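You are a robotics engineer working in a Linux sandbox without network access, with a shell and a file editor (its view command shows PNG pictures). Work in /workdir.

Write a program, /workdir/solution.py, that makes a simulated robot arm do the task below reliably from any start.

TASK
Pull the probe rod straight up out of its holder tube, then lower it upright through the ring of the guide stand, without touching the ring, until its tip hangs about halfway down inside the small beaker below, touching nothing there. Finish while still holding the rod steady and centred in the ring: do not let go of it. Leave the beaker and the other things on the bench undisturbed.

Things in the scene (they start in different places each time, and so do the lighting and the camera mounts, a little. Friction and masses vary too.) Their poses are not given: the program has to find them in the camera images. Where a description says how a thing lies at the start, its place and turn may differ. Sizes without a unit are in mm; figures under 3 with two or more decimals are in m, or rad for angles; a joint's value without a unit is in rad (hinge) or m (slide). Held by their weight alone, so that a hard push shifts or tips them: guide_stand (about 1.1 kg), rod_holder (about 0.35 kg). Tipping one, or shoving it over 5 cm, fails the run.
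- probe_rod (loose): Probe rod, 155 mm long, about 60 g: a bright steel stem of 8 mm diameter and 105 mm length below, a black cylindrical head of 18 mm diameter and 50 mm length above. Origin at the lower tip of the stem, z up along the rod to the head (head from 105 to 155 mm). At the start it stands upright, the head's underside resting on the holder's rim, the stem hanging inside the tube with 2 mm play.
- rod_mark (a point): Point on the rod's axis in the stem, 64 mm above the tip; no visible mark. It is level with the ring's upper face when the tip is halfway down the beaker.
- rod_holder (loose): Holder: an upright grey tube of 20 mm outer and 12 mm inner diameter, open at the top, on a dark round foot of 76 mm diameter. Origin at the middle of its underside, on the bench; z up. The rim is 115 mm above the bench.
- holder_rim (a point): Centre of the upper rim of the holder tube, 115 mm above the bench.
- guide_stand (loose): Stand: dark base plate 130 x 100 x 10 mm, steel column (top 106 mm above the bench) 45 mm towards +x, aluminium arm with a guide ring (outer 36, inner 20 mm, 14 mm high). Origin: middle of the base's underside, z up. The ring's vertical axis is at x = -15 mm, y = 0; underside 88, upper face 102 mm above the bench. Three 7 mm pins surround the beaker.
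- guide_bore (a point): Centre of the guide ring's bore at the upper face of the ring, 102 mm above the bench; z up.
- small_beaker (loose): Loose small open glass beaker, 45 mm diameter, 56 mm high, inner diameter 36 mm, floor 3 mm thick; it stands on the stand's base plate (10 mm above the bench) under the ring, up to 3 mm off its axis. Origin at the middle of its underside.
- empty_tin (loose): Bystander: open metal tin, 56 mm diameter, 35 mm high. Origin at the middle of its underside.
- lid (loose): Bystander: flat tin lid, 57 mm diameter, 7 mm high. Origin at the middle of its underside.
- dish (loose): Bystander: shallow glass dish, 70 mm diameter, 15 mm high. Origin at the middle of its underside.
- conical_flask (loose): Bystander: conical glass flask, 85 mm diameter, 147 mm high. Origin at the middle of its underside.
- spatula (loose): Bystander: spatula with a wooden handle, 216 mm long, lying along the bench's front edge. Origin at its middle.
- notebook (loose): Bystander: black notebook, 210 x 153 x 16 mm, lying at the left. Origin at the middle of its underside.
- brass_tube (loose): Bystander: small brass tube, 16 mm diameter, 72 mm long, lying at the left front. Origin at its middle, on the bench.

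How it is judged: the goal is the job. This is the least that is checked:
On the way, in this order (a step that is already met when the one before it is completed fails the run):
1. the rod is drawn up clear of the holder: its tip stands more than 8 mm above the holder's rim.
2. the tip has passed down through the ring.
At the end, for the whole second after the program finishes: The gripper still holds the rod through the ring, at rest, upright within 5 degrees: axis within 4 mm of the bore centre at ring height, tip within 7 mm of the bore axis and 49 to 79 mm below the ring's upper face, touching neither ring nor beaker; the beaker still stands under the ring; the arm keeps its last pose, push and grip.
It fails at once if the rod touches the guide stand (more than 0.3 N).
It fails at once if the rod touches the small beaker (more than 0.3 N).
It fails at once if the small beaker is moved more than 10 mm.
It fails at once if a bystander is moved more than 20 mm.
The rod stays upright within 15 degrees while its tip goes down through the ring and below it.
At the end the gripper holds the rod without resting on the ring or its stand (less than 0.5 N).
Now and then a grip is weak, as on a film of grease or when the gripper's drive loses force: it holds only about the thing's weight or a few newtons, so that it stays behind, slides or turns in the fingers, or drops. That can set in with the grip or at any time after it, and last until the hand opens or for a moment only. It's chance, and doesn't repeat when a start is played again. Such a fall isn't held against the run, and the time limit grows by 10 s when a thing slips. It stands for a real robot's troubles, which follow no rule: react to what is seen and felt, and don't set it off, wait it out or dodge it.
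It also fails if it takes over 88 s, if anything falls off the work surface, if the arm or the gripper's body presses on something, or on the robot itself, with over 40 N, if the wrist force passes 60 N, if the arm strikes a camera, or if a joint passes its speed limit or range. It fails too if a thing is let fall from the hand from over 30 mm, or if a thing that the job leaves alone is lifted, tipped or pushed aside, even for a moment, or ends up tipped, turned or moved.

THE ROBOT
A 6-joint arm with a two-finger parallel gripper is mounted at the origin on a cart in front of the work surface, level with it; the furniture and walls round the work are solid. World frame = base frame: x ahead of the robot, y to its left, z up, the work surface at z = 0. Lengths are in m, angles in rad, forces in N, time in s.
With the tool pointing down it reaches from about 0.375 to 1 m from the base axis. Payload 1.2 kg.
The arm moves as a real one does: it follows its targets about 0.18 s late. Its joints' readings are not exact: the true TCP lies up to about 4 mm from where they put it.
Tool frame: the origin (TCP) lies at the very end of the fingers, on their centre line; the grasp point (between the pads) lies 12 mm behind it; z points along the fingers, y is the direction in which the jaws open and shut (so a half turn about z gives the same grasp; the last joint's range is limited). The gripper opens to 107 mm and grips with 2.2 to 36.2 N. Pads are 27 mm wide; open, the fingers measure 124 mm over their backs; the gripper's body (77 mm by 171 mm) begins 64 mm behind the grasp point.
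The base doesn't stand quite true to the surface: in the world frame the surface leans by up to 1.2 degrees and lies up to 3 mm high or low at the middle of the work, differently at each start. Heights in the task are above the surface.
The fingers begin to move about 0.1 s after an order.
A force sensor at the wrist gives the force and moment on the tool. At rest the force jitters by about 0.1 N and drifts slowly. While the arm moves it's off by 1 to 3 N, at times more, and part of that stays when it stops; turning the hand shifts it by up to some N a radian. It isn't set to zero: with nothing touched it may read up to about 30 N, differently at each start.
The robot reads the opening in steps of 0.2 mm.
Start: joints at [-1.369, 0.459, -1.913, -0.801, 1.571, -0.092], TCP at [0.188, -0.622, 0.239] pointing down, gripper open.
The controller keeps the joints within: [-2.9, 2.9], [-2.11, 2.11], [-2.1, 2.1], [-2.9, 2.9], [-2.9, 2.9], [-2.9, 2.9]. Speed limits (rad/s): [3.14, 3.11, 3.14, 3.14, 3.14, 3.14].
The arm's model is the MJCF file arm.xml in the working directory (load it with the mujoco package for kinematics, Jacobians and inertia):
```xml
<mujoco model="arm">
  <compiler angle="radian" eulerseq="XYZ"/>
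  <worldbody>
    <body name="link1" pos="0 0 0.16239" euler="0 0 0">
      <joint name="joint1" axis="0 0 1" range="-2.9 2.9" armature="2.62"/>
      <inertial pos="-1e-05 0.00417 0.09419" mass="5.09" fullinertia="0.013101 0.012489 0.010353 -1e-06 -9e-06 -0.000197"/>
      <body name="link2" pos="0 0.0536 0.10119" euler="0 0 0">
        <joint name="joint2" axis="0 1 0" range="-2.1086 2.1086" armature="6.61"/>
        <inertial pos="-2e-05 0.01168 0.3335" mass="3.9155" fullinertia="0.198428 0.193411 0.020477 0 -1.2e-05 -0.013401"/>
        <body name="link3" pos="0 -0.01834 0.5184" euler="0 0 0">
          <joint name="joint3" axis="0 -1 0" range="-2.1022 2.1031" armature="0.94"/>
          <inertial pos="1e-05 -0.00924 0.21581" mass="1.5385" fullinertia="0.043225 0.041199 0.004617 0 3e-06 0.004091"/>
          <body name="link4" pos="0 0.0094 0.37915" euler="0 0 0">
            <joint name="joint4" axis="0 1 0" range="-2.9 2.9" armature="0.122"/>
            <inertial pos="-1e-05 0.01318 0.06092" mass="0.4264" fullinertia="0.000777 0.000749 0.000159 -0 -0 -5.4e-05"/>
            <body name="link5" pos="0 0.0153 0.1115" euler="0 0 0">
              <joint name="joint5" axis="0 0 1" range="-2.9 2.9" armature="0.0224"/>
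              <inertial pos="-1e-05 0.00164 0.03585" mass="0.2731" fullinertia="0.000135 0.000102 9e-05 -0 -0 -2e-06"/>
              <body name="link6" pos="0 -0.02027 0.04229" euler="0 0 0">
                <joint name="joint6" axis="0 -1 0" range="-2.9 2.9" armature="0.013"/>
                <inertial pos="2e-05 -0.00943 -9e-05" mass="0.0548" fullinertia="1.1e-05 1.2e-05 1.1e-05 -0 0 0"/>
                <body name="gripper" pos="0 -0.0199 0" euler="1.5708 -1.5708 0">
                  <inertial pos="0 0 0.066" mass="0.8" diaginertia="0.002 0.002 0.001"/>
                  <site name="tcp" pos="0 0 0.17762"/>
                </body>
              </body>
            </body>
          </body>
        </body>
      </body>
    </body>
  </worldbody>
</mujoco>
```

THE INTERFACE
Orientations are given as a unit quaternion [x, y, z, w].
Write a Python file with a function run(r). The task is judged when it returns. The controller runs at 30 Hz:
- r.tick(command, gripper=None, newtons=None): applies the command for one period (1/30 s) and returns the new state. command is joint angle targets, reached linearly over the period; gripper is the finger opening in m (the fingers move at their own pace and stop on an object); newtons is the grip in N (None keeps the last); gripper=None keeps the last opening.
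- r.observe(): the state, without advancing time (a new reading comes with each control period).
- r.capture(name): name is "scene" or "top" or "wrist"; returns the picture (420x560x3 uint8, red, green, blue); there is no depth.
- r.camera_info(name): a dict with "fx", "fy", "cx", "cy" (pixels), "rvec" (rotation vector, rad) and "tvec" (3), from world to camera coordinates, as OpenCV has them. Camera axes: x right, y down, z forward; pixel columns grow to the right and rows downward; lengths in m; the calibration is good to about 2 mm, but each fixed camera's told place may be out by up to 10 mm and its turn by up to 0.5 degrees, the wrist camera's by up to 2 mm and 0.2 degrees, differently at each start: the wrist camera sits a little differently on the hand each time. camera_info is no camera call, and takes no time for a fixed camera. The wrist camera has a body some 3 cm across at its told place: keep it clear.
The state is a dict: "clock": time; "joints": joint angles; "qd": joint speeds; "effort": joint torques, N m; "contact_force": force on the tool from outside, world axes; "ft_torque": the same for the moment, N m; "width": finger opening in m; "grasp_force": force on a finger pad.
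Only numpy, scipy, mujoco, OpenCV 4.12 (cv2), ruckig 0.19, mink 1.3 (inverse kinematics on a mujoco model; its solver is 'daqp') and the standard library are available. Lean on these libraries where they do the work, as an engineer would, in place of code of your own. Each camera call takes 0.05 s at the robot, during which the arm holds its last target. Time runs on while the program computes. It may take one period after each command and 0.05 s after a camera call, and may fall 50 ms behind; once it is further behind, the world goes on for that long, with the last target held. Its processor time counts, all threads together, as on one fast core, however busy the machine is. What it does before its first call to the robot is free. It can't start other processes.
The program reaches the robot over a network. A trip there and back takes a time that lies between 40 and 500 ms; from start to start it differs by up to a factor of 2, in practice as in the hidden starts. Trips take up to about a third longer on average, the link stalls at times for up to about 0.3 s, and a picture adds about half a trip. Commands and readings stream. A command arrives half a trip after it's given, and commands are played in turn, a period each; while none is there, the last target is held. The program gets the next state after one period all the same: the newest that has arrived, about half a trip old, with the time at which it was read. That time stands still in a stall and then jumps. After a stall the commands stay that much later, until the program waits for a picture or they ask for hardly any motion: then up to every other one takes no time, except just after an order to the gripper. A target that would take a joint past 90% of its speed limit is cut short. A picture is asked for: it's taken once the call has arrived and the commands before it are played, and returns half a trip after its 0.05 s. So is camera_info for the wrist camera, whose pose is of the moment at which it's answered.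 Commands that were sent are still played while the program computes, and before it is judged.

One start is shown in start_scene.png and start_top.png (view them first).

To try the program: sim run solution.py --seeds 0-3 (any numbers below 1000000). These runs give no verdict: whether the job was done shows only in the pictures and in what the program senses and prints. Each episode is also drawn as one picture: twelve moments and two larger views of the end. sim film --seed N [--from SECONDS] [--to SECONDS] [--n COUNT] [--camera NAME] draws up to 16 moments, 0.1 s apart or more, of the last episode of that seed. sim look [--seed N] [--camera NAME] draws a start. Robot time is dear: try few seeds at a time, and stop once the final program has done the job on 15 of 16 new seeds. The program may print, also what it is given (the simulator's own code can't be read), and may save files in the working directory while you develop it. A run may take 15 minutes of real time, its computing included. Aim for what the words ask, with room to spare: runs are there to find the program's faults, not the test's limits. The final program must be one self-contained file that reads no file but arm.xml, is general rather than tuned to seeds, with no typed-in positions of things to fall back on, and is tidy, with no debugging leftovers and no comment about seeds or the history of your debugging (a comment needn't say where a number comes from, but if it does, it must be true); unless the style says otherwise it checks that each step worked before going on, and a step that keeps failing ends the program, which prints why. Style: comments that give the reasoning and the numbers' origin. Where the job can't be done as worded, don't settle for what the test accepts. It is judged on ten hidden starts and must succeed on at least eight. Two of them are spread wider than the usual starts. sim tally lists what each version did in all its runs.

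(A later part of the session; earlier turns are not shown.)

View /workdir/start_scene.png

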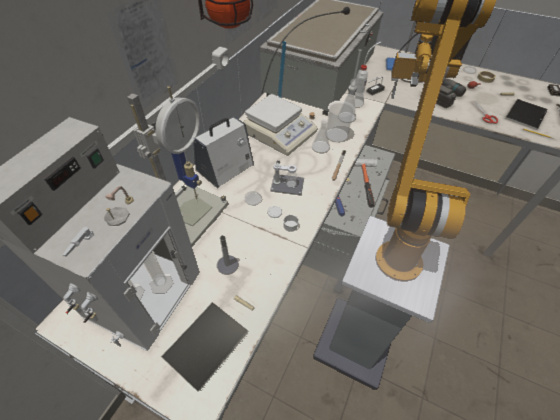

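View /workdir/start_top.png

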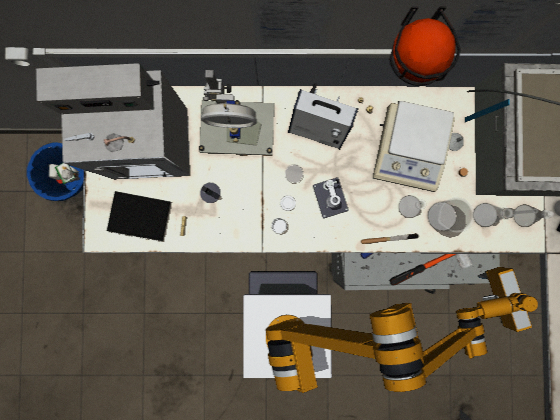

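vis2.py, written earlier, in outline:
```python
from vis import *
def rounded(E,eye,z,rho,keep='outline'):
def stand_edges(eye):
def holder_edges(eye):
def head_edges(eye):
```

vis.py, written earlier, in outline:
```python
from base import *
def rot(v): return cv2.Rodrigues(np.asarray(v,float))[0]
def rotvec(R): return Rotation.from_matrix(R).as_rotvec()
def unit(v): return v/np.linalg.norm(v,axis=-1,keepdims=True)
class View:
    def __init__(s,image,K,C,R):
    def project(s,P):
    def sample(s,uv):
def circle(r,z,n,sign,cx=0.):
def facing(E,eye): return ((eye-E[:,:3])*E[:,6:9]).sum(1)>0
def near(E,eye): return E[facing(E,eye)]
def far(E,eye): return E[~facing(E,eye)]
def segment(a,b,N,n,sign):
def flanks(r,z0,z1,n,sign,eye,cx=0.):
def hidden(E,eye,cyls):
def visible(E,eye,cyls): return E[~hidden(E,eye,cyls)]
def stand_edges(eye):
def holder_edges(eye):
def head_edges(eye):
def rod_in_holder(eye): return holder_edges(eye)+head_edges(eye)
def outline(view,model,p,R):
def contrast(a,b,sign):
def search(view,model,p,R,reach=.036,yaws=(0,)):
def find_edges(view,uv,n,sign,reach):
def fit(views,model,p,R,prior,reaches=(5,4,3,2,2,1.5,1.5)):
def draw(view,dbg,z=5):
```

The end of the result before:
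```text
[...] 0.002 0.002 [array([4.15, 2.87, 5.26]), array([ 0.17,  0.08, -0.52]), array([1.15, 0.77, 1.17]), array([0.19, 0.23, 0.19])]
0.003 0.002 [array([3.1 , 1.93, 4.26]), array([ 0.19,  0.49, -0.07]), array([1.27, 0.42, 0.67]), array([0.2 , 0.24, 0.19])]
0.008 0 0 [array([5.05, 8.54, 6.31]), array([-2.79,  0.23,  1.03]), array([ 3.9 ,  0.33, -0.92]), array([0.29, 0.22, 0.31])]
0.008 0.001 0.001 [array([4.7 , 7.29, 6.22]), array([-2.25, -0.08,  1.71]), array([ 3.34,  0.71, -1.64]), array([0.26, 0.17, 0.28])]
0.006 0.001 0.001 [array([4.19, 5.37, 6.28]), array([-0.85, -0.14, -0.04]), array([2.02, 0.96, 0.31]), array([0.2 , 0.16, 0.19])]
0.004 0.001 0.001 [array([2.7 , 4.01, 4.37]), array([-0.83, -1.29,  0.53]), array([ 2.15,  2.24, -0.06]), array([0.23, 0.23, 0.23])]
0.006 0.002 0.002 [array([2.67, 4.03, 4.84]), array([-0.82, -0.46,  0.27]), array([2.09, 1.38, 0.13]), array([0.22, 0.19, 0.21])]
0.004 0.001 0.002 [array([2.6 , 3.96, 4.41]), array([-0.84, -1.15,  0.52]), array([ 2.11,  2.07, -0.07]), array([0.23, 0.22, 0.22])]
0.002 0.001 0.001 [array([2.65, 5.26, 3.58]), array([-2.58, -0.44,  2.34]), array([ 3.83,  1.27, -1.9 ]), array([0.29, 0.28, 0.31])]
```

```bash
cd /workdir; sed -i 's/^SH=.*/SH=dict(plate=.0015,ring=.0015,bore=.0015,foot=.006,footr=.0015,headr=.001)/' vis2.py; (cat base.py; grep -v '^from' vis.py; grep -v '^from' vis2.py; cat <<'E'
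import pickle
def run(r):
    np.set_printoptions(precision=4,suppress=True,linewidth=160)
    A=Arm(r);top=r.capture('top');ti=r.camera_info('top');wi=r.camera_info('wrist');q0=A.q.copy()
    K,Rc,t=KRt(wi);p,R=fk(q0);cp=R.T@(-Rc.T@t-p);cR=R.T@Rc.T
    ho,st,yaw,sc=coarse(top,ti)
    A.goto(READY);V=[];a=np.radians(30)
    def shot(name):
        A.settle(27);im=r.capture('wrist');A.tick();q=A.s['joints'];V.append((name,im,q));p,R=fk(q);print(name,A.s['clock'],A.s['width'],A.s['grasp_force'],A.s['contact_force']);return View(im,K,p+R@cp,R@cR)
    def line(p,R,T):
        p0,R0=fk(A.q);w=rotvec(R@R0.T)
        for s in np.linspace(0,1,int(T*30)):
            s=s**3*(10-15*s+6*s*s);A.tick(ik(p0+s*(p-p0),rot(w*s)@R0,A.q))
    R=ori(a,np.arctan2(st[1],st[0])+.1);c=np.r_[st,.135]-.08*R[:,2]
    A.goto(solve(c,R));shot('stand')
    for d in((0,.07,0),(0,-.07,0),(0,0,0),(0,0,-.1),(0,0,0),(-.03,0,.07)):
        line(c+R@d,R,1.);shot('stand')
    line(c+.03*UP,R,1.);Rs=R
    W=np.diag(1/np.array([.03,.03,.01,.015,.015,.3])**2)
    ps=np.r_[st,.102];Qs=rot(UP*yaw)
    R=ori(a,np.arctan2(ho[1],ho[0])+.1);p0=np.r_[ho,.115]
    line(p0+.012*UP-.11*R[:,2],R,2.5);v=shot('holder')
    sc,p,Q=search(v,rod_in_holder,p0,np.eye(3));p,Q,H,g,_=fit([v],rod_in_holder,p,Q,(p0,np.eye(3),W));print(p,g)
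    line(p+.014*UP-.045*R[:,2],R,1.);v=shot('holder');p,Q,H,g,_=fit([v],rod_in_holder,p,Q,(p0,np.eye(3),W));print(p,g)
    line(p+.014*UP,R,1.);shot('holder')
    A.tick(gripper=0,newtons=25)
    for k in range(45):
        A.tick()
        if k%3==0:print(A.s['clock'],A.s['width'],A.s['grasp_force'],A.s['contact_force'])
    shot('closed');line(p+.144*UP,R,2.);shot('held')
    line(np.r_[(ho+st)/2,.259],R,1.5);shot('held')
    line(np.r_[st,.259],Rs,1.5);shot('held')
    pickle.dump(dict(V=V,ho=ho,st=st,yaw=yaw,wi=wi,q0=q0,top=top,ti=ti),open('data/p2_%d.pkl'%int(abs(ti['tvec'][0])*1e6),'wb'))
E
) > probe2.py; sim run probe2.py --seeds 2-3
cat > an9.py <<'E'
from vis2 import *
import pickle,glob,time
np.set_printoptions(precision=2,suppress=True,linewidth=160)
I=[]
for f in sorted(glob.glob('data/p2_*')):
    d=pickle.load(open(f,'rb'));K,Rc,t=KRt(d['wi']);p,R=fk(d['q0']);cp=R.T@(-Rc.T@t-p);cR=R.T@Rc.T
    for name,model,p0,R0 in(('stand',stand_edges,np.r_[d['st'],.102],rot(UP*d['yaw'])),('holder',rod_in_holder,np.r_[d['ho'],.115],np.eye(3))):
        W=np.diag(1/np.array([.03,.03,.03,.015,.015,.3])**2);pf=None
        for n,im,q in d['V']:
            if n!=name:continue
            pt,Rt=fk(q);v=View(im,K,pt+Rt@cp,Rt@cR)
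            if pf is None:sc,p,R=search(v,model,p0,R0,yaws=(-.08,0,.08) if name=='stand' else(0,))
            p,R,H,good,dbg=fit([v],model,p,R,(p0,R0,W))
            if pf is None:pf=p;print(p)
            print(name,'in cam',v.R.T@(p-v.C)*1000,'drift',v.R.T@(p-pf)*1000,np.degrees(R[:2,2]),good)
    I+=[im[:360,160:480] for n,im,q in d['V'][6:]][2:]
tile([cv2.resize((255*(i/255.)**.7).astype(np.uint8),None,fx=1,fy=1) for i in I],6,'a.png')
E
python an9.py
```

View /workdir/a.png

```text
seed 2: ran (46.17 s, 0.97 s of it while the program computed)
  peaks (forces smoothed over 0.04 s; joint_speed as a share of its limit): {'wrist_N': 1.09, 'joint_speed': 0.41}
  printed:
    stand 7.6833 0.106757 0.0 [ -1.4168  -4.9922 -16.3136]
    stand 10.1333 0.106757 0.0 [ -1.416   -5.0495 -16.4019]
    stand 12.5667 0.106757 0.0 [ -1.082   -4.8084 -16.5702]
    stand 15.0 0.106757 0.0 [ -1.1084  -4.5719 -16.5308]
    stand 17.5083 0.106757 0.0 [ -1.2173  -4.7746 -16.6423]
    stand 19.9917 0.106757 0.0 [ -1.4729  -4.5318 -16.4563]
    stand 22.4417 0.106757 0.0 [ -1.3336  -5.2667 -16.3883]
    holder 27.3667 0.106757 0.0 [ -2.5004  -4.168  -16.2486]
    [ 0.4157 -0.2865  0.1099] [0.9841 0.975  0.9688 1.    ]
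    holder 29.7833 0.106757 0.0 [ -2.2273  -3.992  -16.109 ]
    [ 0.4164 -0.287   0.1103] [0.9839 1.     0.9688 1.    ]
    holder 32.1833 0.106757 0.0 [ -2.247   -3.6633 -16.4811]
    32.25 0.106757 0.0 [ -2.2342  -3.9069 -16.5024]
    32.3833 0.106757 0.0 [ -2.2751  -3.6889 -16.4146]
    32.4667 0.106757 0.0 [ -2.2045  -3.7883 -16.5382]
    32.6 0.106757 0.0 [ -2.1678  -3.7469 -16.3558]
    32.6833 0.09966000000000001 0.0 [ -2.1911  -3.8634 -16.4361]
    32.7917 0.078973 0.0 [ -2.1698  -3.7474 -16.4925]
    32.8917 0.058135000000000006 0.0 [ -2.2484  -3.8819 -16.3665]
    32.9833 0.038958 0.0 [ -2.1037  -3.8204 -16.2585]
    33.0833 0.017969000000000002 1.2638652697205544 [ -4.1009  -5.9808 -16.4601]
    33.1833 0.017516 24.983844459056854 [ -2.5353  -3.6131 -15.8426]
    33.2917 0.017516 24.98380422592163 [ -2.452   -3.8084 -15.8995]
    33.3917 0.017516 24.983882904052734 [ -2.361   -3.6816 -15.7955]
    33.5 0.017516 24.984025061130524 [ -2.537   -3.7653 -15.839 ]
    33.575 0.017516 24.983821213245392 [ -2.627   -3.6912 -15.8954]
    33.6583 0.017516 24.98415917158127 [ -2.2597  -3.7377 -15.8706]
    closed 35.2 0.017516 24.983873963356018 [ -2.5269  -3.7938 -15.895 ]
    held 38.6 0.017516 24.98360127210617 [ -2.0943  -3.9428 -17.0242]
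    held 41.6167 0.017516 24.983340203762054 [ -2.2613  -4.0435 -17.2333]
    held 44.55 0.017516 24.983473420143127 [ -1.3182  -4.7486 -17.0578]
seed 3: ran (43.99 s, 1.02 s of it while the program computed)
  peaks (forces smoothed over 0.04 s; joint_speed as a share of its limit): {'wrist_N': 1.11, 'joint_speed': 0.41}
  printed:
    stand 7.1917 0.106757 0.0 [ 4.5875 -1.1379  0.6934]
    stand 9.5333 0.106757 0.0 [ 4.5657 -1.1956  0.2638]
    stand 11.8167 0.106757 0.0 [ 4.6479 -1.2101  0.0497]
    stand 14.1417 0.106757 0.0 [ 4.8079 -1.4355  0.2475]
    stand 16.475 0.106757 0.0 [ 5.1229 -1.3362  0.6472]
    stand 18.8333 0.106757 0.0 [ 5.3255 -1.427   0.4434]
    stand 21.1833 0.106757 0.0 [ 4.4876 -1.2427  0.172 ]
    holder 25.9667 0.106757 0.0 [ 5.4545 -0.8295  0.4015]
    [0.4889 0.2203 0.1134] [1. 1. 1. 1.]
    holder 28.275 0.106757 0.0 [ 4.956  -1.393   0.3703]
    [0.4891 0.2201 0.1142] [1.     1.     0.9688 1.    ]
    holder 30.5833 0.106757 0.0 [ 5.4955 -1.034   0.7505]
    30.65 0.106757 0.0 [ 5.4435 -0.8633  0.8124]
    30.7583 0.106757 0.0 [ 5.5034 -0.91    0.7063]
    30.8583 0.106757 0.0 [ 5.5047 -0.9426  0.7459]
    30.95 0.10222700000000001 0.0 [ 5.6056 -0.7897  0.7042]
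    31.0417 0.08561700000000001 0.0 [ 5.5309 -0.9708  0.7901]
    31.125 0.068554 0.0 [ 5.3505 -0.8891  0.6385]
    31.25 0.042431 0.0 [ 5.4058 -0.9031  0.7252]
    31.35 0.021442000000000003 0.0 [ 5.3862 -1.0013  0.6225]
    31.4583 0.017516 24.999689161777496 [ 5.4599 -0.9026  1.1329]
    31.5167 0.017516 24.999579191207886 [ 5.3939 -0.8761  1.1591]
    31.6417 0.017516 24.999655187129974 [ 5.4493 -0.8992  1.0945]
    31.7583 0.017516 24.999749064445496 [ 5.2381 -0.8944  1.0364]
    31.85 0.017516 24.999692738056183 [ 5.3852 -0.8254  1.0299]
    31.9333 0.017516 24.999562203884125 [ 5.356  -1.0499  1.0367]
    32.0333 0.017516 24.99958097934723 [ 5.367  -1.0852  1.2963]
    closed 33.4583 0.017516 24.999563097953796 [ 5.3154 -0.9488  1.1108]
    held 36.775 0.017667000000000002 11.173941940069199 [ 5.4013 -0.9776 -0.2491]
    held 39.6 0.017667000000000002 11.173916012048721 [ 5.3616 -0.7539 -0.2607]
    held 42.45 0.017667000000000002 11.173937022686005 [ 4.8831 -1.1811 -0.1483]
seed 2 drawn, picture: /workdir/pics/film_9_2.png
seed 3 drawn, picture: /workdir/pics/film_9_3.png
2 run
[ 0.49 -0.22  0.1 ]
stand in cam [ 30.23 -20.52 273.72] drift [0. 0. 0.] [-0.64 -0.63] [0.98 0.89 0.93]
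stand in cam [-40.85 -20.14 273.41] drift [-1.09  0.36 -0.28] [-0.46 -0.5 ] [0.99 0.63 0.43]
stand in cam [101.2  -20.27 272.85] drift [ 0.97  0.22 -0.86] [-0.67 -0.37] [0.98 0.83 0.96]
stand in cam [ 30.3  -20.49 273.62] drift [ 0.06  0.01 -0.07] [-0.66 -0.61] [0.97 0.87 0.93]
stand in cam [ 30.22 -48.71 369.96] drift [ 0.01 -0.55  0.2 ] [-0.7  -0.62] [1.   0.86 0.91]
stand in cam [ 30.25 -20.5  273.62] drift [ 0.    0.   -0.08] [-0.66 -0.62] [0.97 0.87 0.91]
stand in cam [ 30.33 -29.5  196.71] drift [ 0.09  0.42 -1.42] [-0.6  -0.46] [1.   0.6  0.64]
[0.49 0.22 0.11]
holder in cam [ 33.43  -4.55 294.35] drift [0. 0. 0.] [-0.37  0.32] [1. 1. 1. 1.]
holder in cam [ 18.88   6.94 224.37] drift [-0.27  0.63 -0.64] [-0.35  0.28] [1.   1.   0.97 1.  ]
holder in cam [ 19.23  19.49 181.37] drift [-0.19  1.32 -0.99] [-0.2   0.43] [1. 1. 1. 1.]
[0.46 0.28 0.1 ]
stand in cam [ 22.3 -20.8 264. ] drift [0. 0. 0.] [ 0.36 -0.6 ] [1.   0.92 0.94]
stand in cam [-49.04 -20.9  264.51] drift [-1.35 -0.15  0.53] [ 0.33 -0.5 ] [1.   0.86 0.87]
stand in cam [ 93.26 -20.36 263.94] drift [ 0.98  0.42 -0.04] [ 0.27 -0.43] [1.   0.97 0.98]
stand in cam [ 22.27 -20.73 263.96] drift [-0.04  0.04 -0.01] [ 0.36 -0.61] [1.   0.92 0.94]
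stand in cam [ 22.63 -49.33 361.06] drift [ 0.35 -0.9   1.  ] [ 0.33 -0.62] [1.   0.83 0.94]
stand in cam [ 22.26 -20.77 263.99] drift [-0.04 -0.    0.01] [ 0.36 -0.6 ] [1.   0.91 0.94]
stand in cam [ 21.9  -29.79 187.48] drift [-0.39  0.39 -0.96] [ 0.37 -0.55] [1.   0.88 0.96]
[ 0.42 -0.29  0.11]
holder in cam [ 13.51 -16.05 287.48] drift [0. 0. 0.] [ 0.3  -1.11] [0.98 0.97 0.97 1.  ]
holder in cam [ 19.13   7.19 225.4 ] drift [-0.02  0.89  0.31] [ 0.54 -1.22] [0.98 1.   0.97 1.  ]
holder in cam [ 19.04  19.42 181.44] drift [-0.14  1.53 -0.03] [ 0.7  -1.27] [1.   1.   0.97 1.  ]
```

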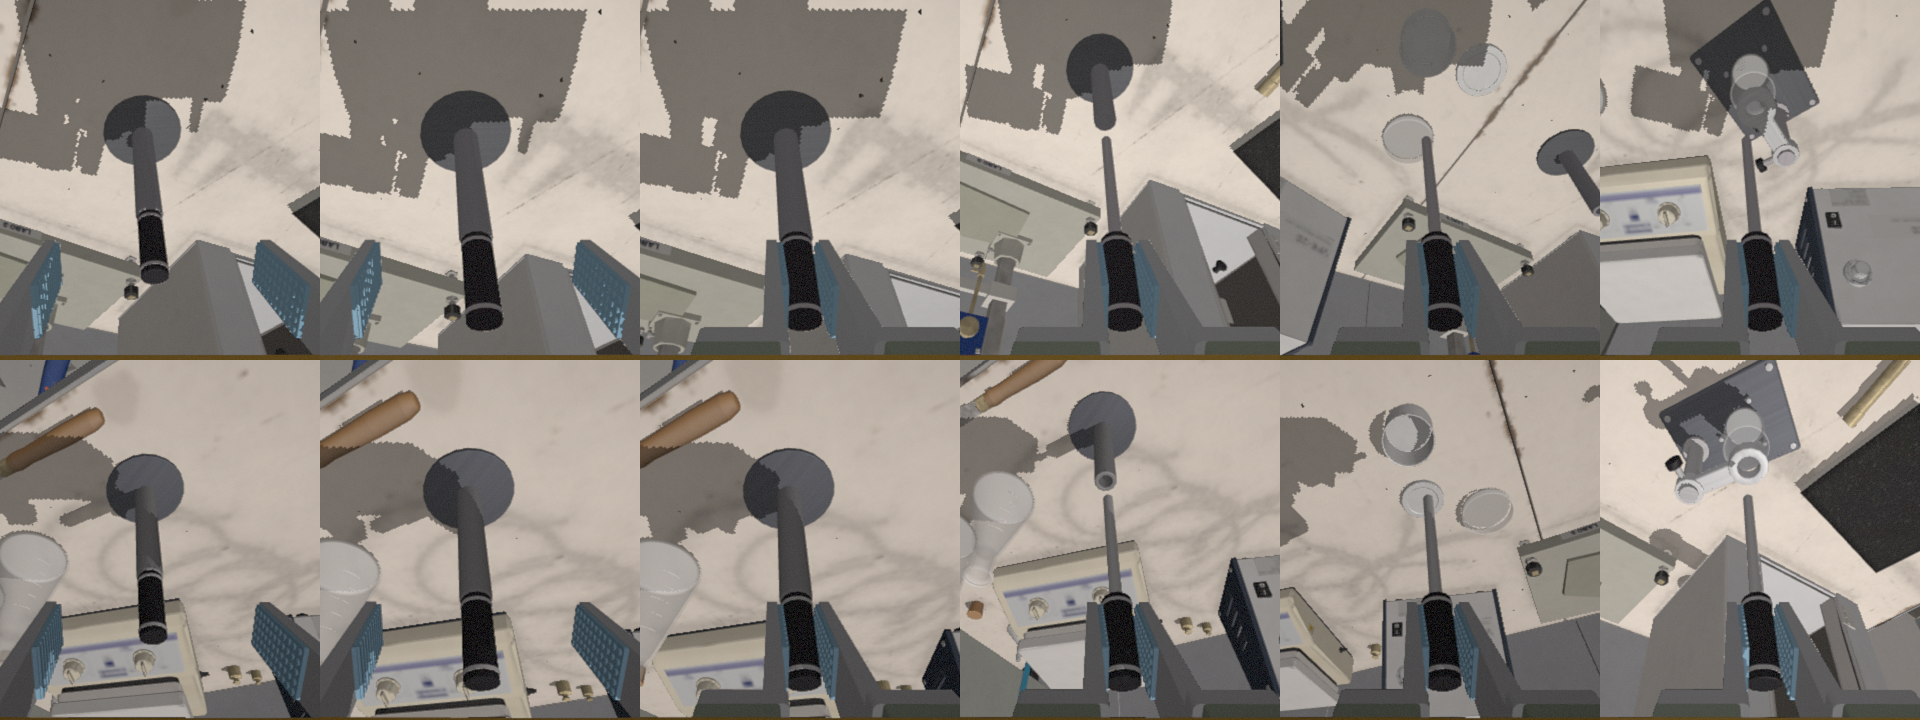

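```bash
cd /workdir; cat > an10.py <<'E'
from vis2 import *
import pickle,glob,time
np.set_printoptions(precision=2,suppress=True,linewidth=160)
for f in sorted(glob.glob('data/p[12]_*')):
    d=pickle.load(open(f,'rb'));im=np.mean([v[1] for v in d['V'][:6]],0)
    b=im[345:368,30:550,2];g=-np.diff(b,axis=0);k=g.argmax(0);x=np.arange(520)
    y=sum((k+j)*g[np.clip(k+j,0,21),x] for j in(-1,0,1))/sum(g[np.clip(k+j,0,21),x] for j in(-1,0,1))
    print(f,np.median(y.reshape(13,-1),1))
d=pickle.load(open('data/p2_50643.pkl','rb'));e=pickle.load(open('data/p2_67668.pkl','rb'))
g=lambda im:(255*(im/255.)**.6).astype(np.uint8)
cv2.imwrite('a.png',np.hstack([cv2.resize(g(x['V'][k][1][115:345,275:365]),None,fx=5,fy=5,interpolation=cv2.INTER_CUBIC) for x in (d,e) for k in (9,11)])[...,::-1])
cv2.imwrite('b.png',np.hstack([cv2.resize(g(x['V'][6][1][0:250,210:400]),None,fx=5,fy=5,interpolation=cv2.INTER_CUBIC) for x in (d,e)])[...,::-1])
E
python an10.py
```

View /workdir/a.png

View /workdir/b.png

```text
data/p1_30110.pkl [8.97 8.95 8.77 8.76 9.07 9.07 9.08 9.08 9.06 8.12 8.09 8.19 8.18]
data/p1_50643.pkl [9.08 9.19 9.18 9.14 9.11 9.12 9.08 9.07 9.07 9.1  9.08 8.8  8.81]
data/p1_67668.pkl [10.78 10.99 10.99 11.06 11.07 11.11 11.12 11.12 12.12 12.08 12.09 11.76 12.04]
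data/p2_50643.pkl [9.18 9.22 9.18 9.14 9.18 9.17 9.13 9.1  9.1  9.11 9.12 8.83 8.81]
data/p2_67668.pkl [10.8  10.98 11.05 11.1  11.07 11.08 11.17 11.11 12.08 12.08 12.11 11.78 12.01]
```

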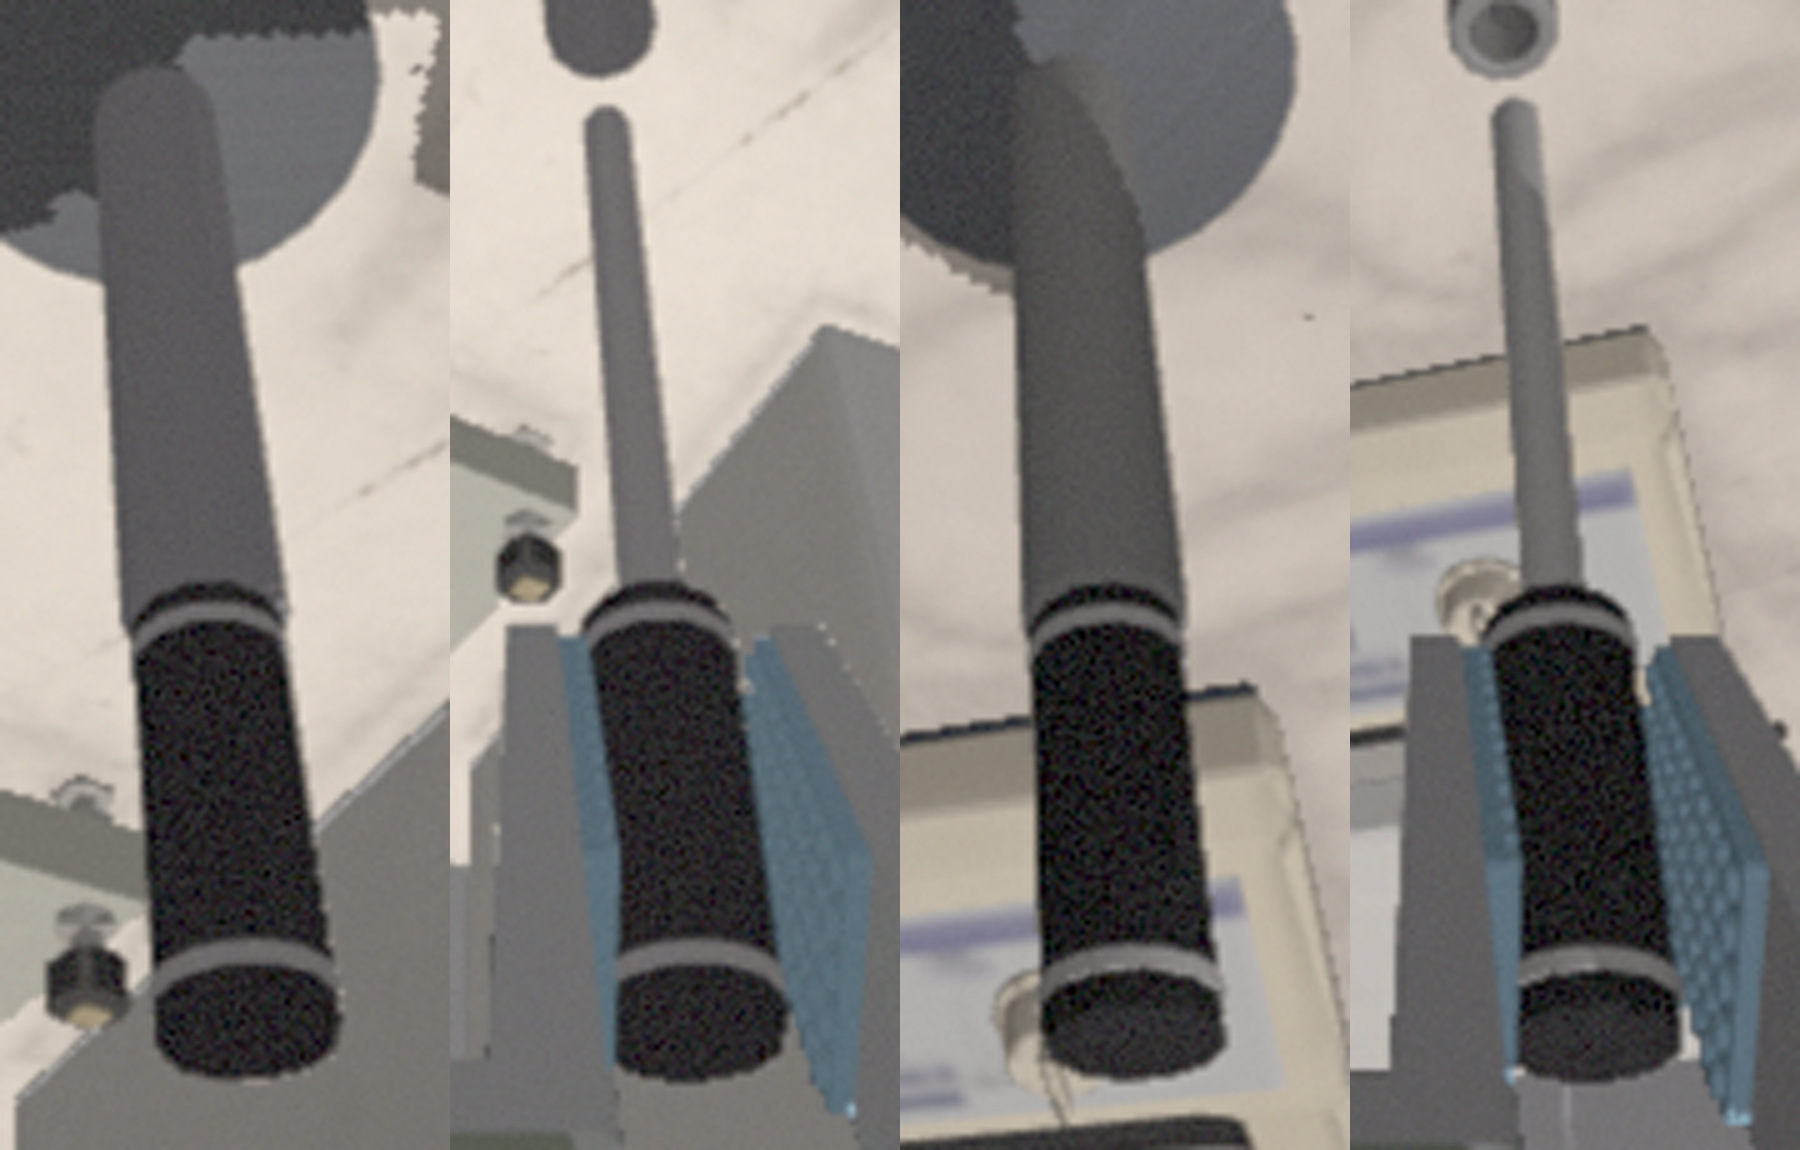

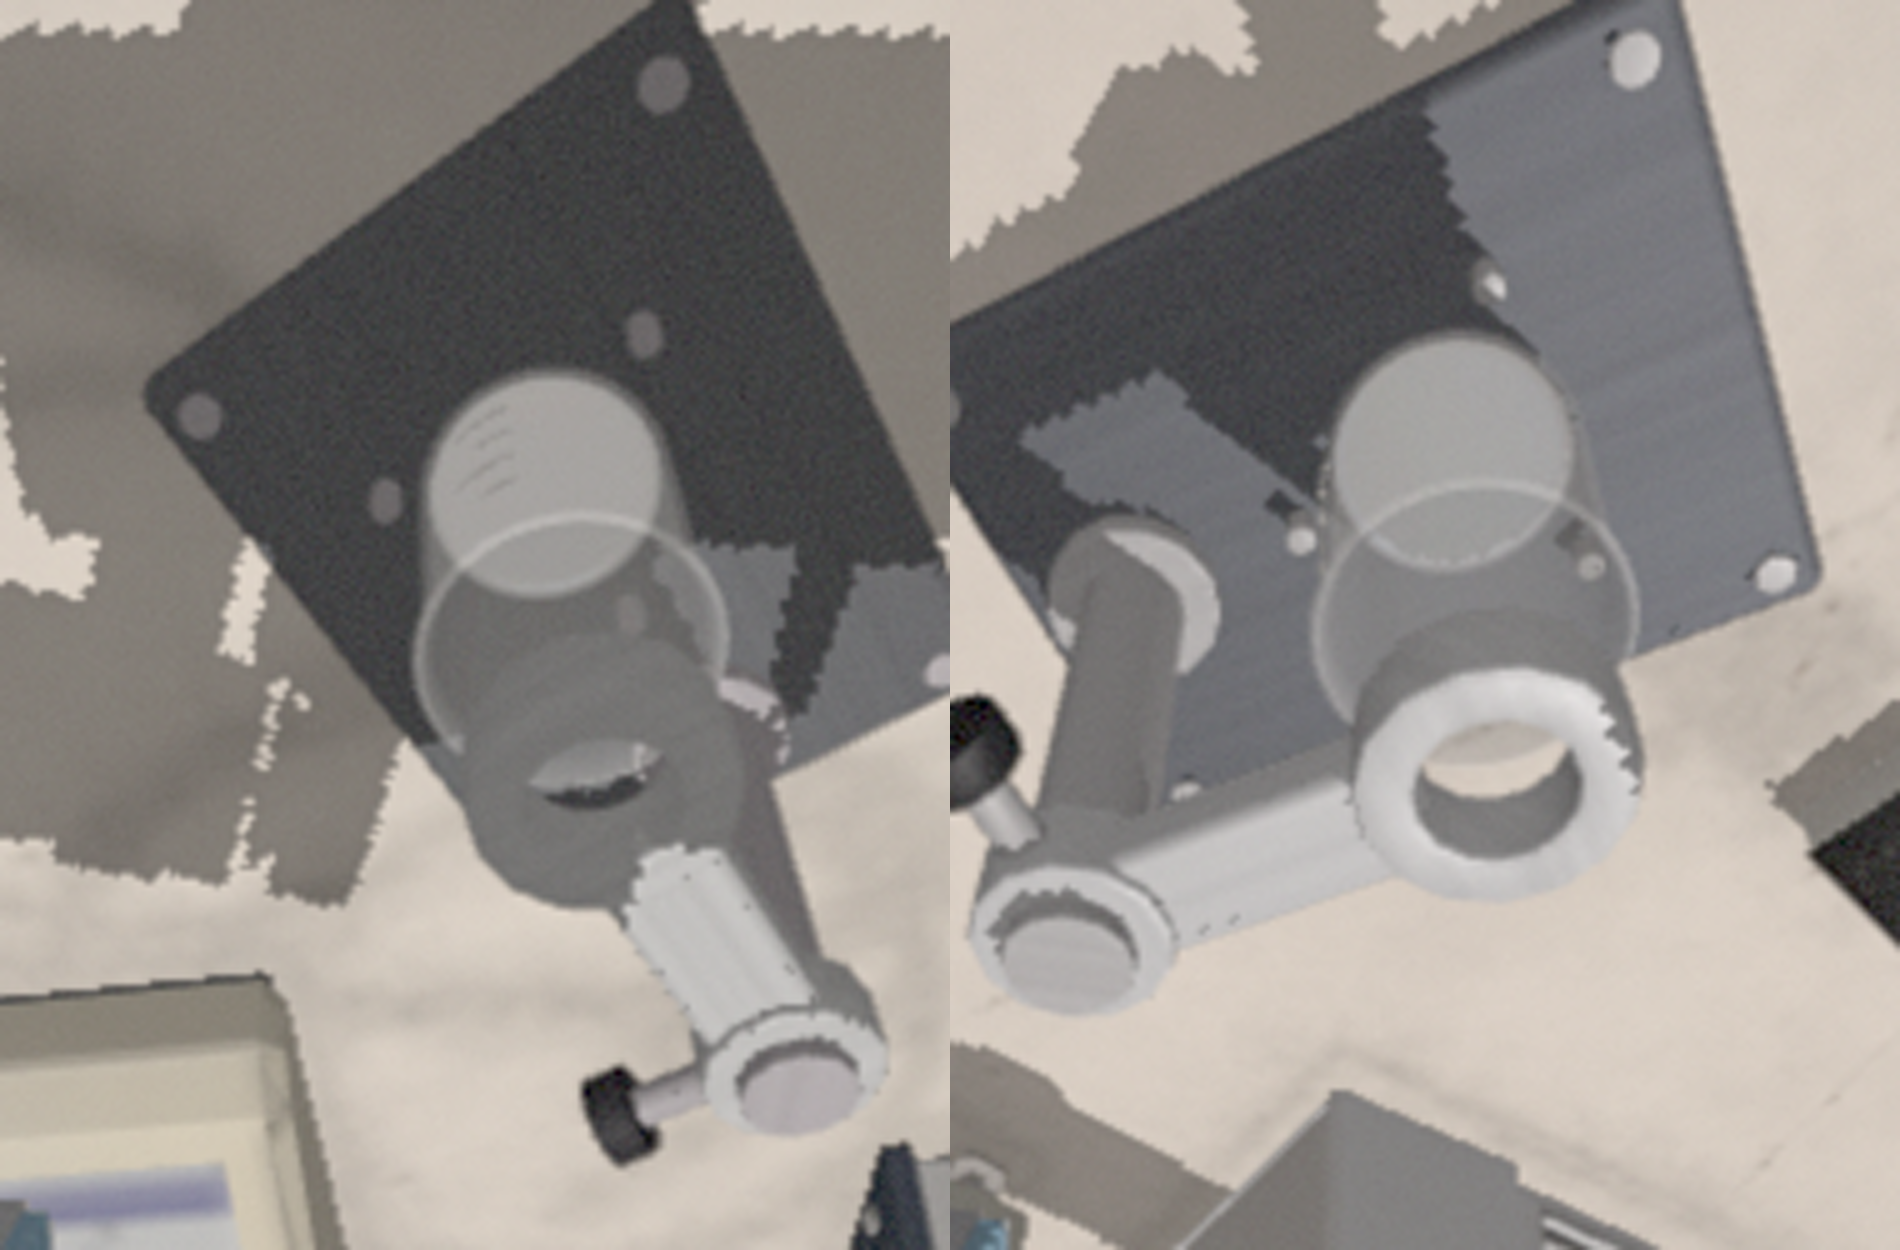

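```bash
cd /workdir; cat > an11.py <<'E'
from vis2 import *
import pickle,glob,time
np.set_printoptions(precision=2,suppress=True,linewidth=200)
def load(pat):
    out=[]
    for f in sorted(glob.glob(pat)):
        d=pickle.load(open(f,'rb'));K,Rc,t=KRt(d['wi']);p,R=fk(d['q0']);cp=R.T@(-Rc.T@t-p);cR=R.T@Rc.T;d['v']={}
        for n,im,q in d['V']:
            pt,Rt=fk(q);d['v'].setdefault(n,[]).append(View(im,K,pt+Rt@cp,Rt@cR))
        out.append(d)
    return out
W=np.diag(1/np.array([.03,.03,.03,.015,.015,.3])**2)
def fits(d,name):
    model,p0,R0=(stand_edges,np.r_[d['st'],.102],rot(UP*d['yaw'])) if name=='stand' else (rod_in_holder,np.r_[d['ho'],.115],np.eye(3))
    o=[]
    for v in d['v'][name]:
        if not hasattr(v,'i'):v.i=search(v,model,p0,R0,yaws=(-.08,0,.08) if name=='stand' else(0,))[1:]
        p,R,H,good,dbg=fit([v],model,*v.i,(p0,R0,W));v.i=p,R
        o.append((p,R,v,np.average(np.minimum(abs(dbg[0][2]),1),weights=dbg[0][3])))
    return o
def head(o):
    hs=[x[2].R[:2,2]/np.hypot(*x[2].R[:2,2]) for x in o];dh=hs[1]-hs[0];return (o[1][0]-o[0][0])[:2]@dh/(dh@dh)*1000
if __name__=='__main__':
  P1=load('data/p1_*');P2=load('data/p2_*')
  for pl,rg,bo in((.002,.0015,.0015),(.003,.0015,.0015),(.004,.0015,.0015),(.005,.0015,.0015),(.004,.001,.001),(.004,.002,.001),(.004,.002,.002),(.004,.0025,.0015)):
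    SH.update(plate=pl,ring=rg,bore=bo);a=[fits(d,'stand') for d in P1];b=[fits(d,'stand') for d in P2]
    print(pl,rg,bo,'head',np.array([head(o) for o in a]),'lat',np.array([(o[2][0]-o[1][0])@o[0][2].R[:,0]*1000 for o in b]),'ax',np.array([(o[4][0]-o[6][0])@o[0][2].R*1000 for o in b]).ravel(),'res %.3f'%np.mean([x[3] for o in a+b for x in o]),'z',np.array([o[0][0][2]*1000 for o in b]))
  for ft,fr,hr in((.006,.001,.001),(.006,.002,.001),(.006,.003,.001),(.006,.002,.002),(.005,.001,.001),(.005,.002,.001),(.005,.002,.002),(.004,.002,.001),(.008,.003,.002),(.006,.003,.002)):
    SH.update(foot=ft,footr=fr,headr=hr);a=[fits(d,'holder') for d in P1];b=[fits(d,'holder') for d in P2]
    print(ft,fr,hr,'head',np.array([head(o) for o in a]),'ax',np.array([(o[0][0]-o[2][0])@o[0][2].R*1000 for o in b]).ravel(),'res %.3f'%np.mean([x[3] for o in a+b for x in o]),'z',np.array([o[0][0][2]*1000 for o in b]))
  SH.update(foot=.006,footr=.002,headr=.0015)
  for d in P2:
    for p,R,v,_ in fits(d,'holder')[1:]:
        e=R.T@(v.C-p);a=np.arctan2(e[1],e[0])+np.linspace(-.6,.6,15);z=np.arange(-.004,.054,.0001)
        P=np.stack(np.broadcast_arrays(.009*np.cos(a),.009*np.sin(a),z[:,None]),-1)@R.T+p
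        g=np.gradient(cv2.GaussianBlur(v.sample(v.project(P)).mean((1,2))[:,None],(1,15),3).ravel())
        print([(round(float(z[i]*1000),1),round(float(g[i]),1)) for i in range(1,len(z)-1) if abs(g[i])>.8 and abs(g[i])>=abs(g[i-1]) and abs(g[i])>abs(g[i+1])])
E
python an11.py
```

```text
0.002 0.0015 0.0015 head [4.01 2.94 5.25] lat [1.69 1.91] ax [-0.05 -0.88  1.15  0.76 -1.24  1.53] res 0.182 z [ 98.74 105.19]
0.003 0.0015 0.0015 head [2.91 2.01 4.27] lat [0.88 1.14] ax [-0.07 -0.68  0.07  0.75 -1.14  0.79] res 0.197 z [ 99.9  106.07]
0.004 0.0015 0.0015 head [2.05 1.09 3.28] lat [0.18 0.6 ] ax [-0.22 -0.5  -1.34  0.73 -1.03  0.03] res 0.230 z [101.1  106.56]
0.005 0.0015 0.0015 head [ 1.96 -0.    2.38] lat [-0.49  0.12] ax [-0.4  -0.31 -2.34  0.61 -0.81 -1.46] res 0.270 z [101.84 107.12]
0.004 0.001 0.001 head [1.77 1.02 3.25] lat [0.13 0.4 ] ax [ 0.07 -0.67 -0.88  0.76 -1.16  0.18] res 0.250 z [101.05 106.66]
0.004 0.002 0.001 head [1.84 0.96 3.14] lat [0.13 0.38] ax [-0.32 -0.58 -1.36  0.69 -1.03  0.  ] res 0.205 z [101.17 106.97]
0.004 0.002 0.002 head [2.2  1.01 3.22] lat [0.26 0.54] ax [-0.5  -0.5  -1.54  0.71 -1.09  0.1 ] res 0.232 z [101.28 106.61]
0.004 0.0025 0.0015 head [1.99 0.95 3.14] lat [0.08 0.34] ax [-0.22 -0.58 -1.53  0.7  -1.05  0.05] res 0.205 z [101.26 106.81]
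0.006 0.001 0.001 head [4.2  5.41 6.42] ax [ 0.22 -1.47  1.32  0.13 -1.77  0.38] res 0.179 z [112.7  109.04]
0.006 0.002 0.001 head [2.7  4.02 4.87] ax [ 0.17 -1.21  0.64  0.16 -1.31 -0.43] res 0.213 z [113.89 110.62]
0.006 0.003 0.001 head [1.58 3.45 3.47] ax [ 0.17 -1.3   0.66  0.31 -0.89 -1.27] res 0.276 z [113.72 112.18]
0.006 0.002 0.002 head [2.59 4.06 4.92] ax [ 0.16 -1.19  0.51  0.14 -1.2  -0.42] res 0.211 z [114.37 111.08]
0.005 0.001 0.001 head [3.27 4.5  5.42] ax [ 0.2  -1.21  0.92  0.15 -1.4  -0.08] res 0.200 z [113.62 110.16]
0.005 0.002 0.001 head [2.11 3.7  3.93] ax [ 0.19 -1.26  0.86  0.28 -0.96 -0.9 ] res 0.257 z [113.63 111.75]
0.005 0.002 0.002 head [1.93 3.6  3.98] ax [ 0.15 -1.12  0.45  0.25 -0.82 -0.81] res 0.249 z [114.59 112.17]
0.004 0.002 0.001 head [1.92 4.73 3.29] ax [ 0.24 -1.34  1.41  0.4  -1.11 -3.01] res 0.293 z [113.03 112.77]
0.008 0.003 0.002 head [2.79 4.43 5.31] ax [ 0.17 -1.36  0.78  0.17 -1.42 -0.15] res 0.205 z [113.78 110.45]
0.006 0.003 0.002 head [1.37 3.15 3.46] ax [ 0.14 -1.18  0.54  0.33 -0.73 -1.16] res 0.270 z [114.45 112.66]
[(0.5, -2.0), (3.5, 2.2), (6.3, -2.7), (43.7, 2.7), (46.3, -3.8), (49.7, 0.9)]
[(0.1, -1.9), (3.1, 2.8), (5.6, -3.0), (43.6, 3.5), (46.0, -3.8)]
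[(-1.9, 0.9), (0.7, -2.6), (3.6, 2.6), (6.4, -3.2), (43.8, 3.3), (46.5, -3.7)]
[(0.5, -2.0), (3.3, 3.0), (5.9, -3.1), (43.7, 4.5), (46.2, -5.4)]
```

```bash
cd /workdir; cat > an12.py <<'E'
from an11 import *
import vis
P1=load('data/p1_*');P2=load('data/p2_*')
fe=vis.find_edges;B=[0]
def f2(view,uv,n,sign,reach):
    off,q=fe(view,uv,n,sign,reach);return off+B[0]*sign,q
vis.find_edges=f2
for bias in (0,.15,.3,.45):
  B[0]=bias
  for pl,rg,bo in((.001,.002,.001),(.002,.002,.001),(.003,.002,.001)):
    SH.update(plate=pl,ring=rg,bore=bo);a=[fits(d,'stand') for d in P1];b=[fits(d,'stand') for d in P2]
    print(bias,pl,rg,bo,'head',np.array([head(o) for o in a]),'lat',np.array([(o[2][0]-o[1][0])@o[0][2].R[:,0]*1000 for o in b]),'ax',np.array([(o[4][0]-o[6][0])@o[0][2].R*1000 for o in b]).ravel(),'res %.3f'%np.mean([x[3] for o in a+b for x in o]),'z',np.array([o[0][0][2]*1000 for o in b]))
  for ft,fr,hr in((.006,.001,.001),(.006,.002,.0015),(.008,.002,.0015)):
    SH.update(foot=ft,footr=fr,headr=hr);a=[fits(d,'holder') for d in P1];b=[fits(d,'holder') for d in P2]
    print('   ',ft,fr,hr,'head',np.array([head(o) for o in a]),'ax',np.array([(o[0][0]-o[2][0])@o[0][2].R*1000 for o in b]).ravel(),'res %.3f'%np.mean([x[3] for o in a+b for x in o]),'z',np.array([o[0][0][2]*1000 for o in b]))
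# flank residual = edge bias (cylinders have no chamfer)
B[0]=0;SH.update(foot=.006,footr=.002,headr=.0015)
for d in P1+P2:
    for p,R,v,_ in fits(d,'holder'):
        P,uv,n,s,g=outline(v,rod_in_holder,p,R);off,q=fe(v,uv,n,s,1.5);print([round(float(off[g==k].mean()),2) for k in range(4)],round(np.linalg.norm(p-v.C),3))
E
python an12.py
```

```text
0 0.001 0.002 0.001 head [4.97 3.44 5.99] lat [2.34 2.45] ax [-0.07 -1.26  2.1   0.77 -1.33  2.34] res 0.198 z [ 97.67 104.46]
0 0.002 0.002 0.001 head [3.94 2.71 5.17] lat [1.64 1.8 ] ax [-0.07 -1.02  1.1   0.75 -1.25  1.56] res 0.183 z [ 98.88 105.34]
0 0.003 0.002 0.001 head [2.84 1.79 4.13] lat [0.89 1.03] ax [-0.12 -0.8   0.03  0.73 -1.14  0.76] res 0.183 z [100.02 106.29]
    0.006 0.001 0.001 head [4.2  5.41 6.42] ax [ 0.22 -1.47  1.32  0.13 -1.77  0.38] res 0.179 z [112.7  109.04]
    0.006 0.002 0.0015 head [2.64 4.01 4.92] ax [ 0.16 -1.21  0.56  0.15 -1.26 -0.4 ] res 0.211 z [114.13 110.83]
    0.008 0.002 0.0015 head [4.33 5.95 6.48] ax [ 0.26 -1.61  1.62  0.27 -1.57  1.65] res 0.193 z [112.3  108.79]
0.15 0.001 0.002 0.001 head [4.22 2.78 5.43] lat [1.83 2.08] ax [-0.17 -0.93  1.02  0.76 -1.15  1.4 ] res 0.193 z [ 98.53 105.11]
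0.15 0.002 0.002 0.001 head [3.25 1.93 4.55] lat [1.16 1.42] ax [-0.18 -0.72  0.06  0.74 -1.06  0.61] res 0.183 z [ 99.66 106.06]
0.15 0.003 0.002 0.001 head [2.2  1.08 3.5 ] lat [0.37 0.66] ax [-0.15 -0.54 -0.83  0.69 -0.94 -0.17] res 0.193 z [100.8  106.95]
    0.006 0.001 0.001 head [3.06 4.06 5.05] ax [ 0.1  -1.28  0.26  0.23 -1.45 -0.23] res 0.168 z [114.07 110.15]
    0.006 0.002 0.0015 head [1.6  2.68 3.62] ax [ 0.05 -1.   -0.49  0.29 -1.01 -1.16] res 0.186 z [115.51 111.92]
    0.008 0.002 0.0015 head [3.29 4.58 5.09] ax [ 0.14 -1.43  0.6   0.29 -1.42  0.67] res 0.183 z [113.61 109.82]
0.3 0.001 0.002 0.001 head [3.46 2.18 4.96] lat [1.31 1.77] ax [-0.28 -0.65  0.09  0.74 -0.95  0.55] res 0.196 z [ 99.28 105.71]
0.3 0.002 0.002 0.001 head [2.45 1.18 4.04] lat [0.65 1.05] ax [-0.25 -0.47 -0.79  0.74 -0.87 -0.25] res 0.193 z [100.39 106.72]
0.3 0.003 0.002 0.001 head [1.43 0.32 2.91] lat [-0.11  0.3 ] ax [-0.09 -0.32 -1.71  0.73 -0.74 -0.85] res 0.209 z [101.5  107.51]
    0.006 0.001 0.001 head [1.87 2.72 3.76] ax [-0.01 -1.06 -0.76  0.26 -1.14 -1.08] res 0.168 z [115.39 111.42]
    0.006 0.002 0.0015 head [0.52 1.32 2.3 ] ax [-0.08 -0.74 -1.55  0.29 -0.7  -1.97] res 0.176 z [116.91 113.16]
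    0.008 0.002 0.0015 head [2.19 3.29 3.67] ax [ 0.01 -1.24 -0.58  0.27 -1.22 -0.73] res 0.185 z [114.95 111.17]
0.45 0.001 0.002 0.001 head [2.79 1.42 4.37] lat [0.81 1.38] ax [-0.37 -0.39 -0.88  0.74 -0.74 -0.49] res 0.206 z [ 99.98 106.4 ]
0.45 0.002 0.002 0.001 head [1.77 0.48 3.3 ] lat [0.11 0.61] ax [-0.34 -0.23 -1.71  0.77 -0.7  -1.22] res 0.209 z [101.15 107.41]
0.45 0.003 0.002 0.001 head [ 0.69 -0.45  2.25] lat [-0.7  -0.12] ax [-0.1  -0.07 -2.75  0.86 -0.62 -1.44] res 0.228 z [102.32 108.09]
    0.006 0.001 0.001 head [0.71 1.39 2.37] ax [-0.13 -0.81 -1.77  0.24 -0.88 -2.18] res 0.181 z [116.75 112.85]
    0.006 0.002 0.0015 head [-0.71  0.08  0.91] ax [-0.22 -0.55 -2.59  0.28 -0.43 -2.8 ] res 0.174 z [118.26 114.41]
    0.008 0.002 0.0015 head [1.07 1.92 2.3 ] ax [-0.13 -1.04 -1.7   0.23 -0.99 -2.11] res 0.198 z [116.29 112.71]
[0.15, -0.28, -0.16, -0.06] 0.297
[-0.07, 0.04, -0.26, 0.02] 0.303
[0.23, -0.22, -0.16, -0.04] 0.263
[0.15, -0.12, -0.14, -0.15] 0.299
[0.08, -0.06, -0.39, -0.18] 0.306
[0.13, -0.12, -0.16, -0.08] 0.265
[-0.02, -0.11, -0.31, -0.0] 0.298
[0.17, -0.01, -0.31, -0.1] 0.295
[0.04, -0.19, -0.21, -0.03] 0.257
[0.1, -0.13, -0.18, -0.07] 0.295
[0.09, -0.03, -0.24, -0.02] 0.224
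[0.07, -0.0, -0.22, -0.02] 0.183
[0.08, -0.32, -0.31, -0.1] 0.287
[0.03, -0.27, -0.4, -0.05] 0.225
[-0.01, -0.28, -0.45, 0.01] 0.183
```

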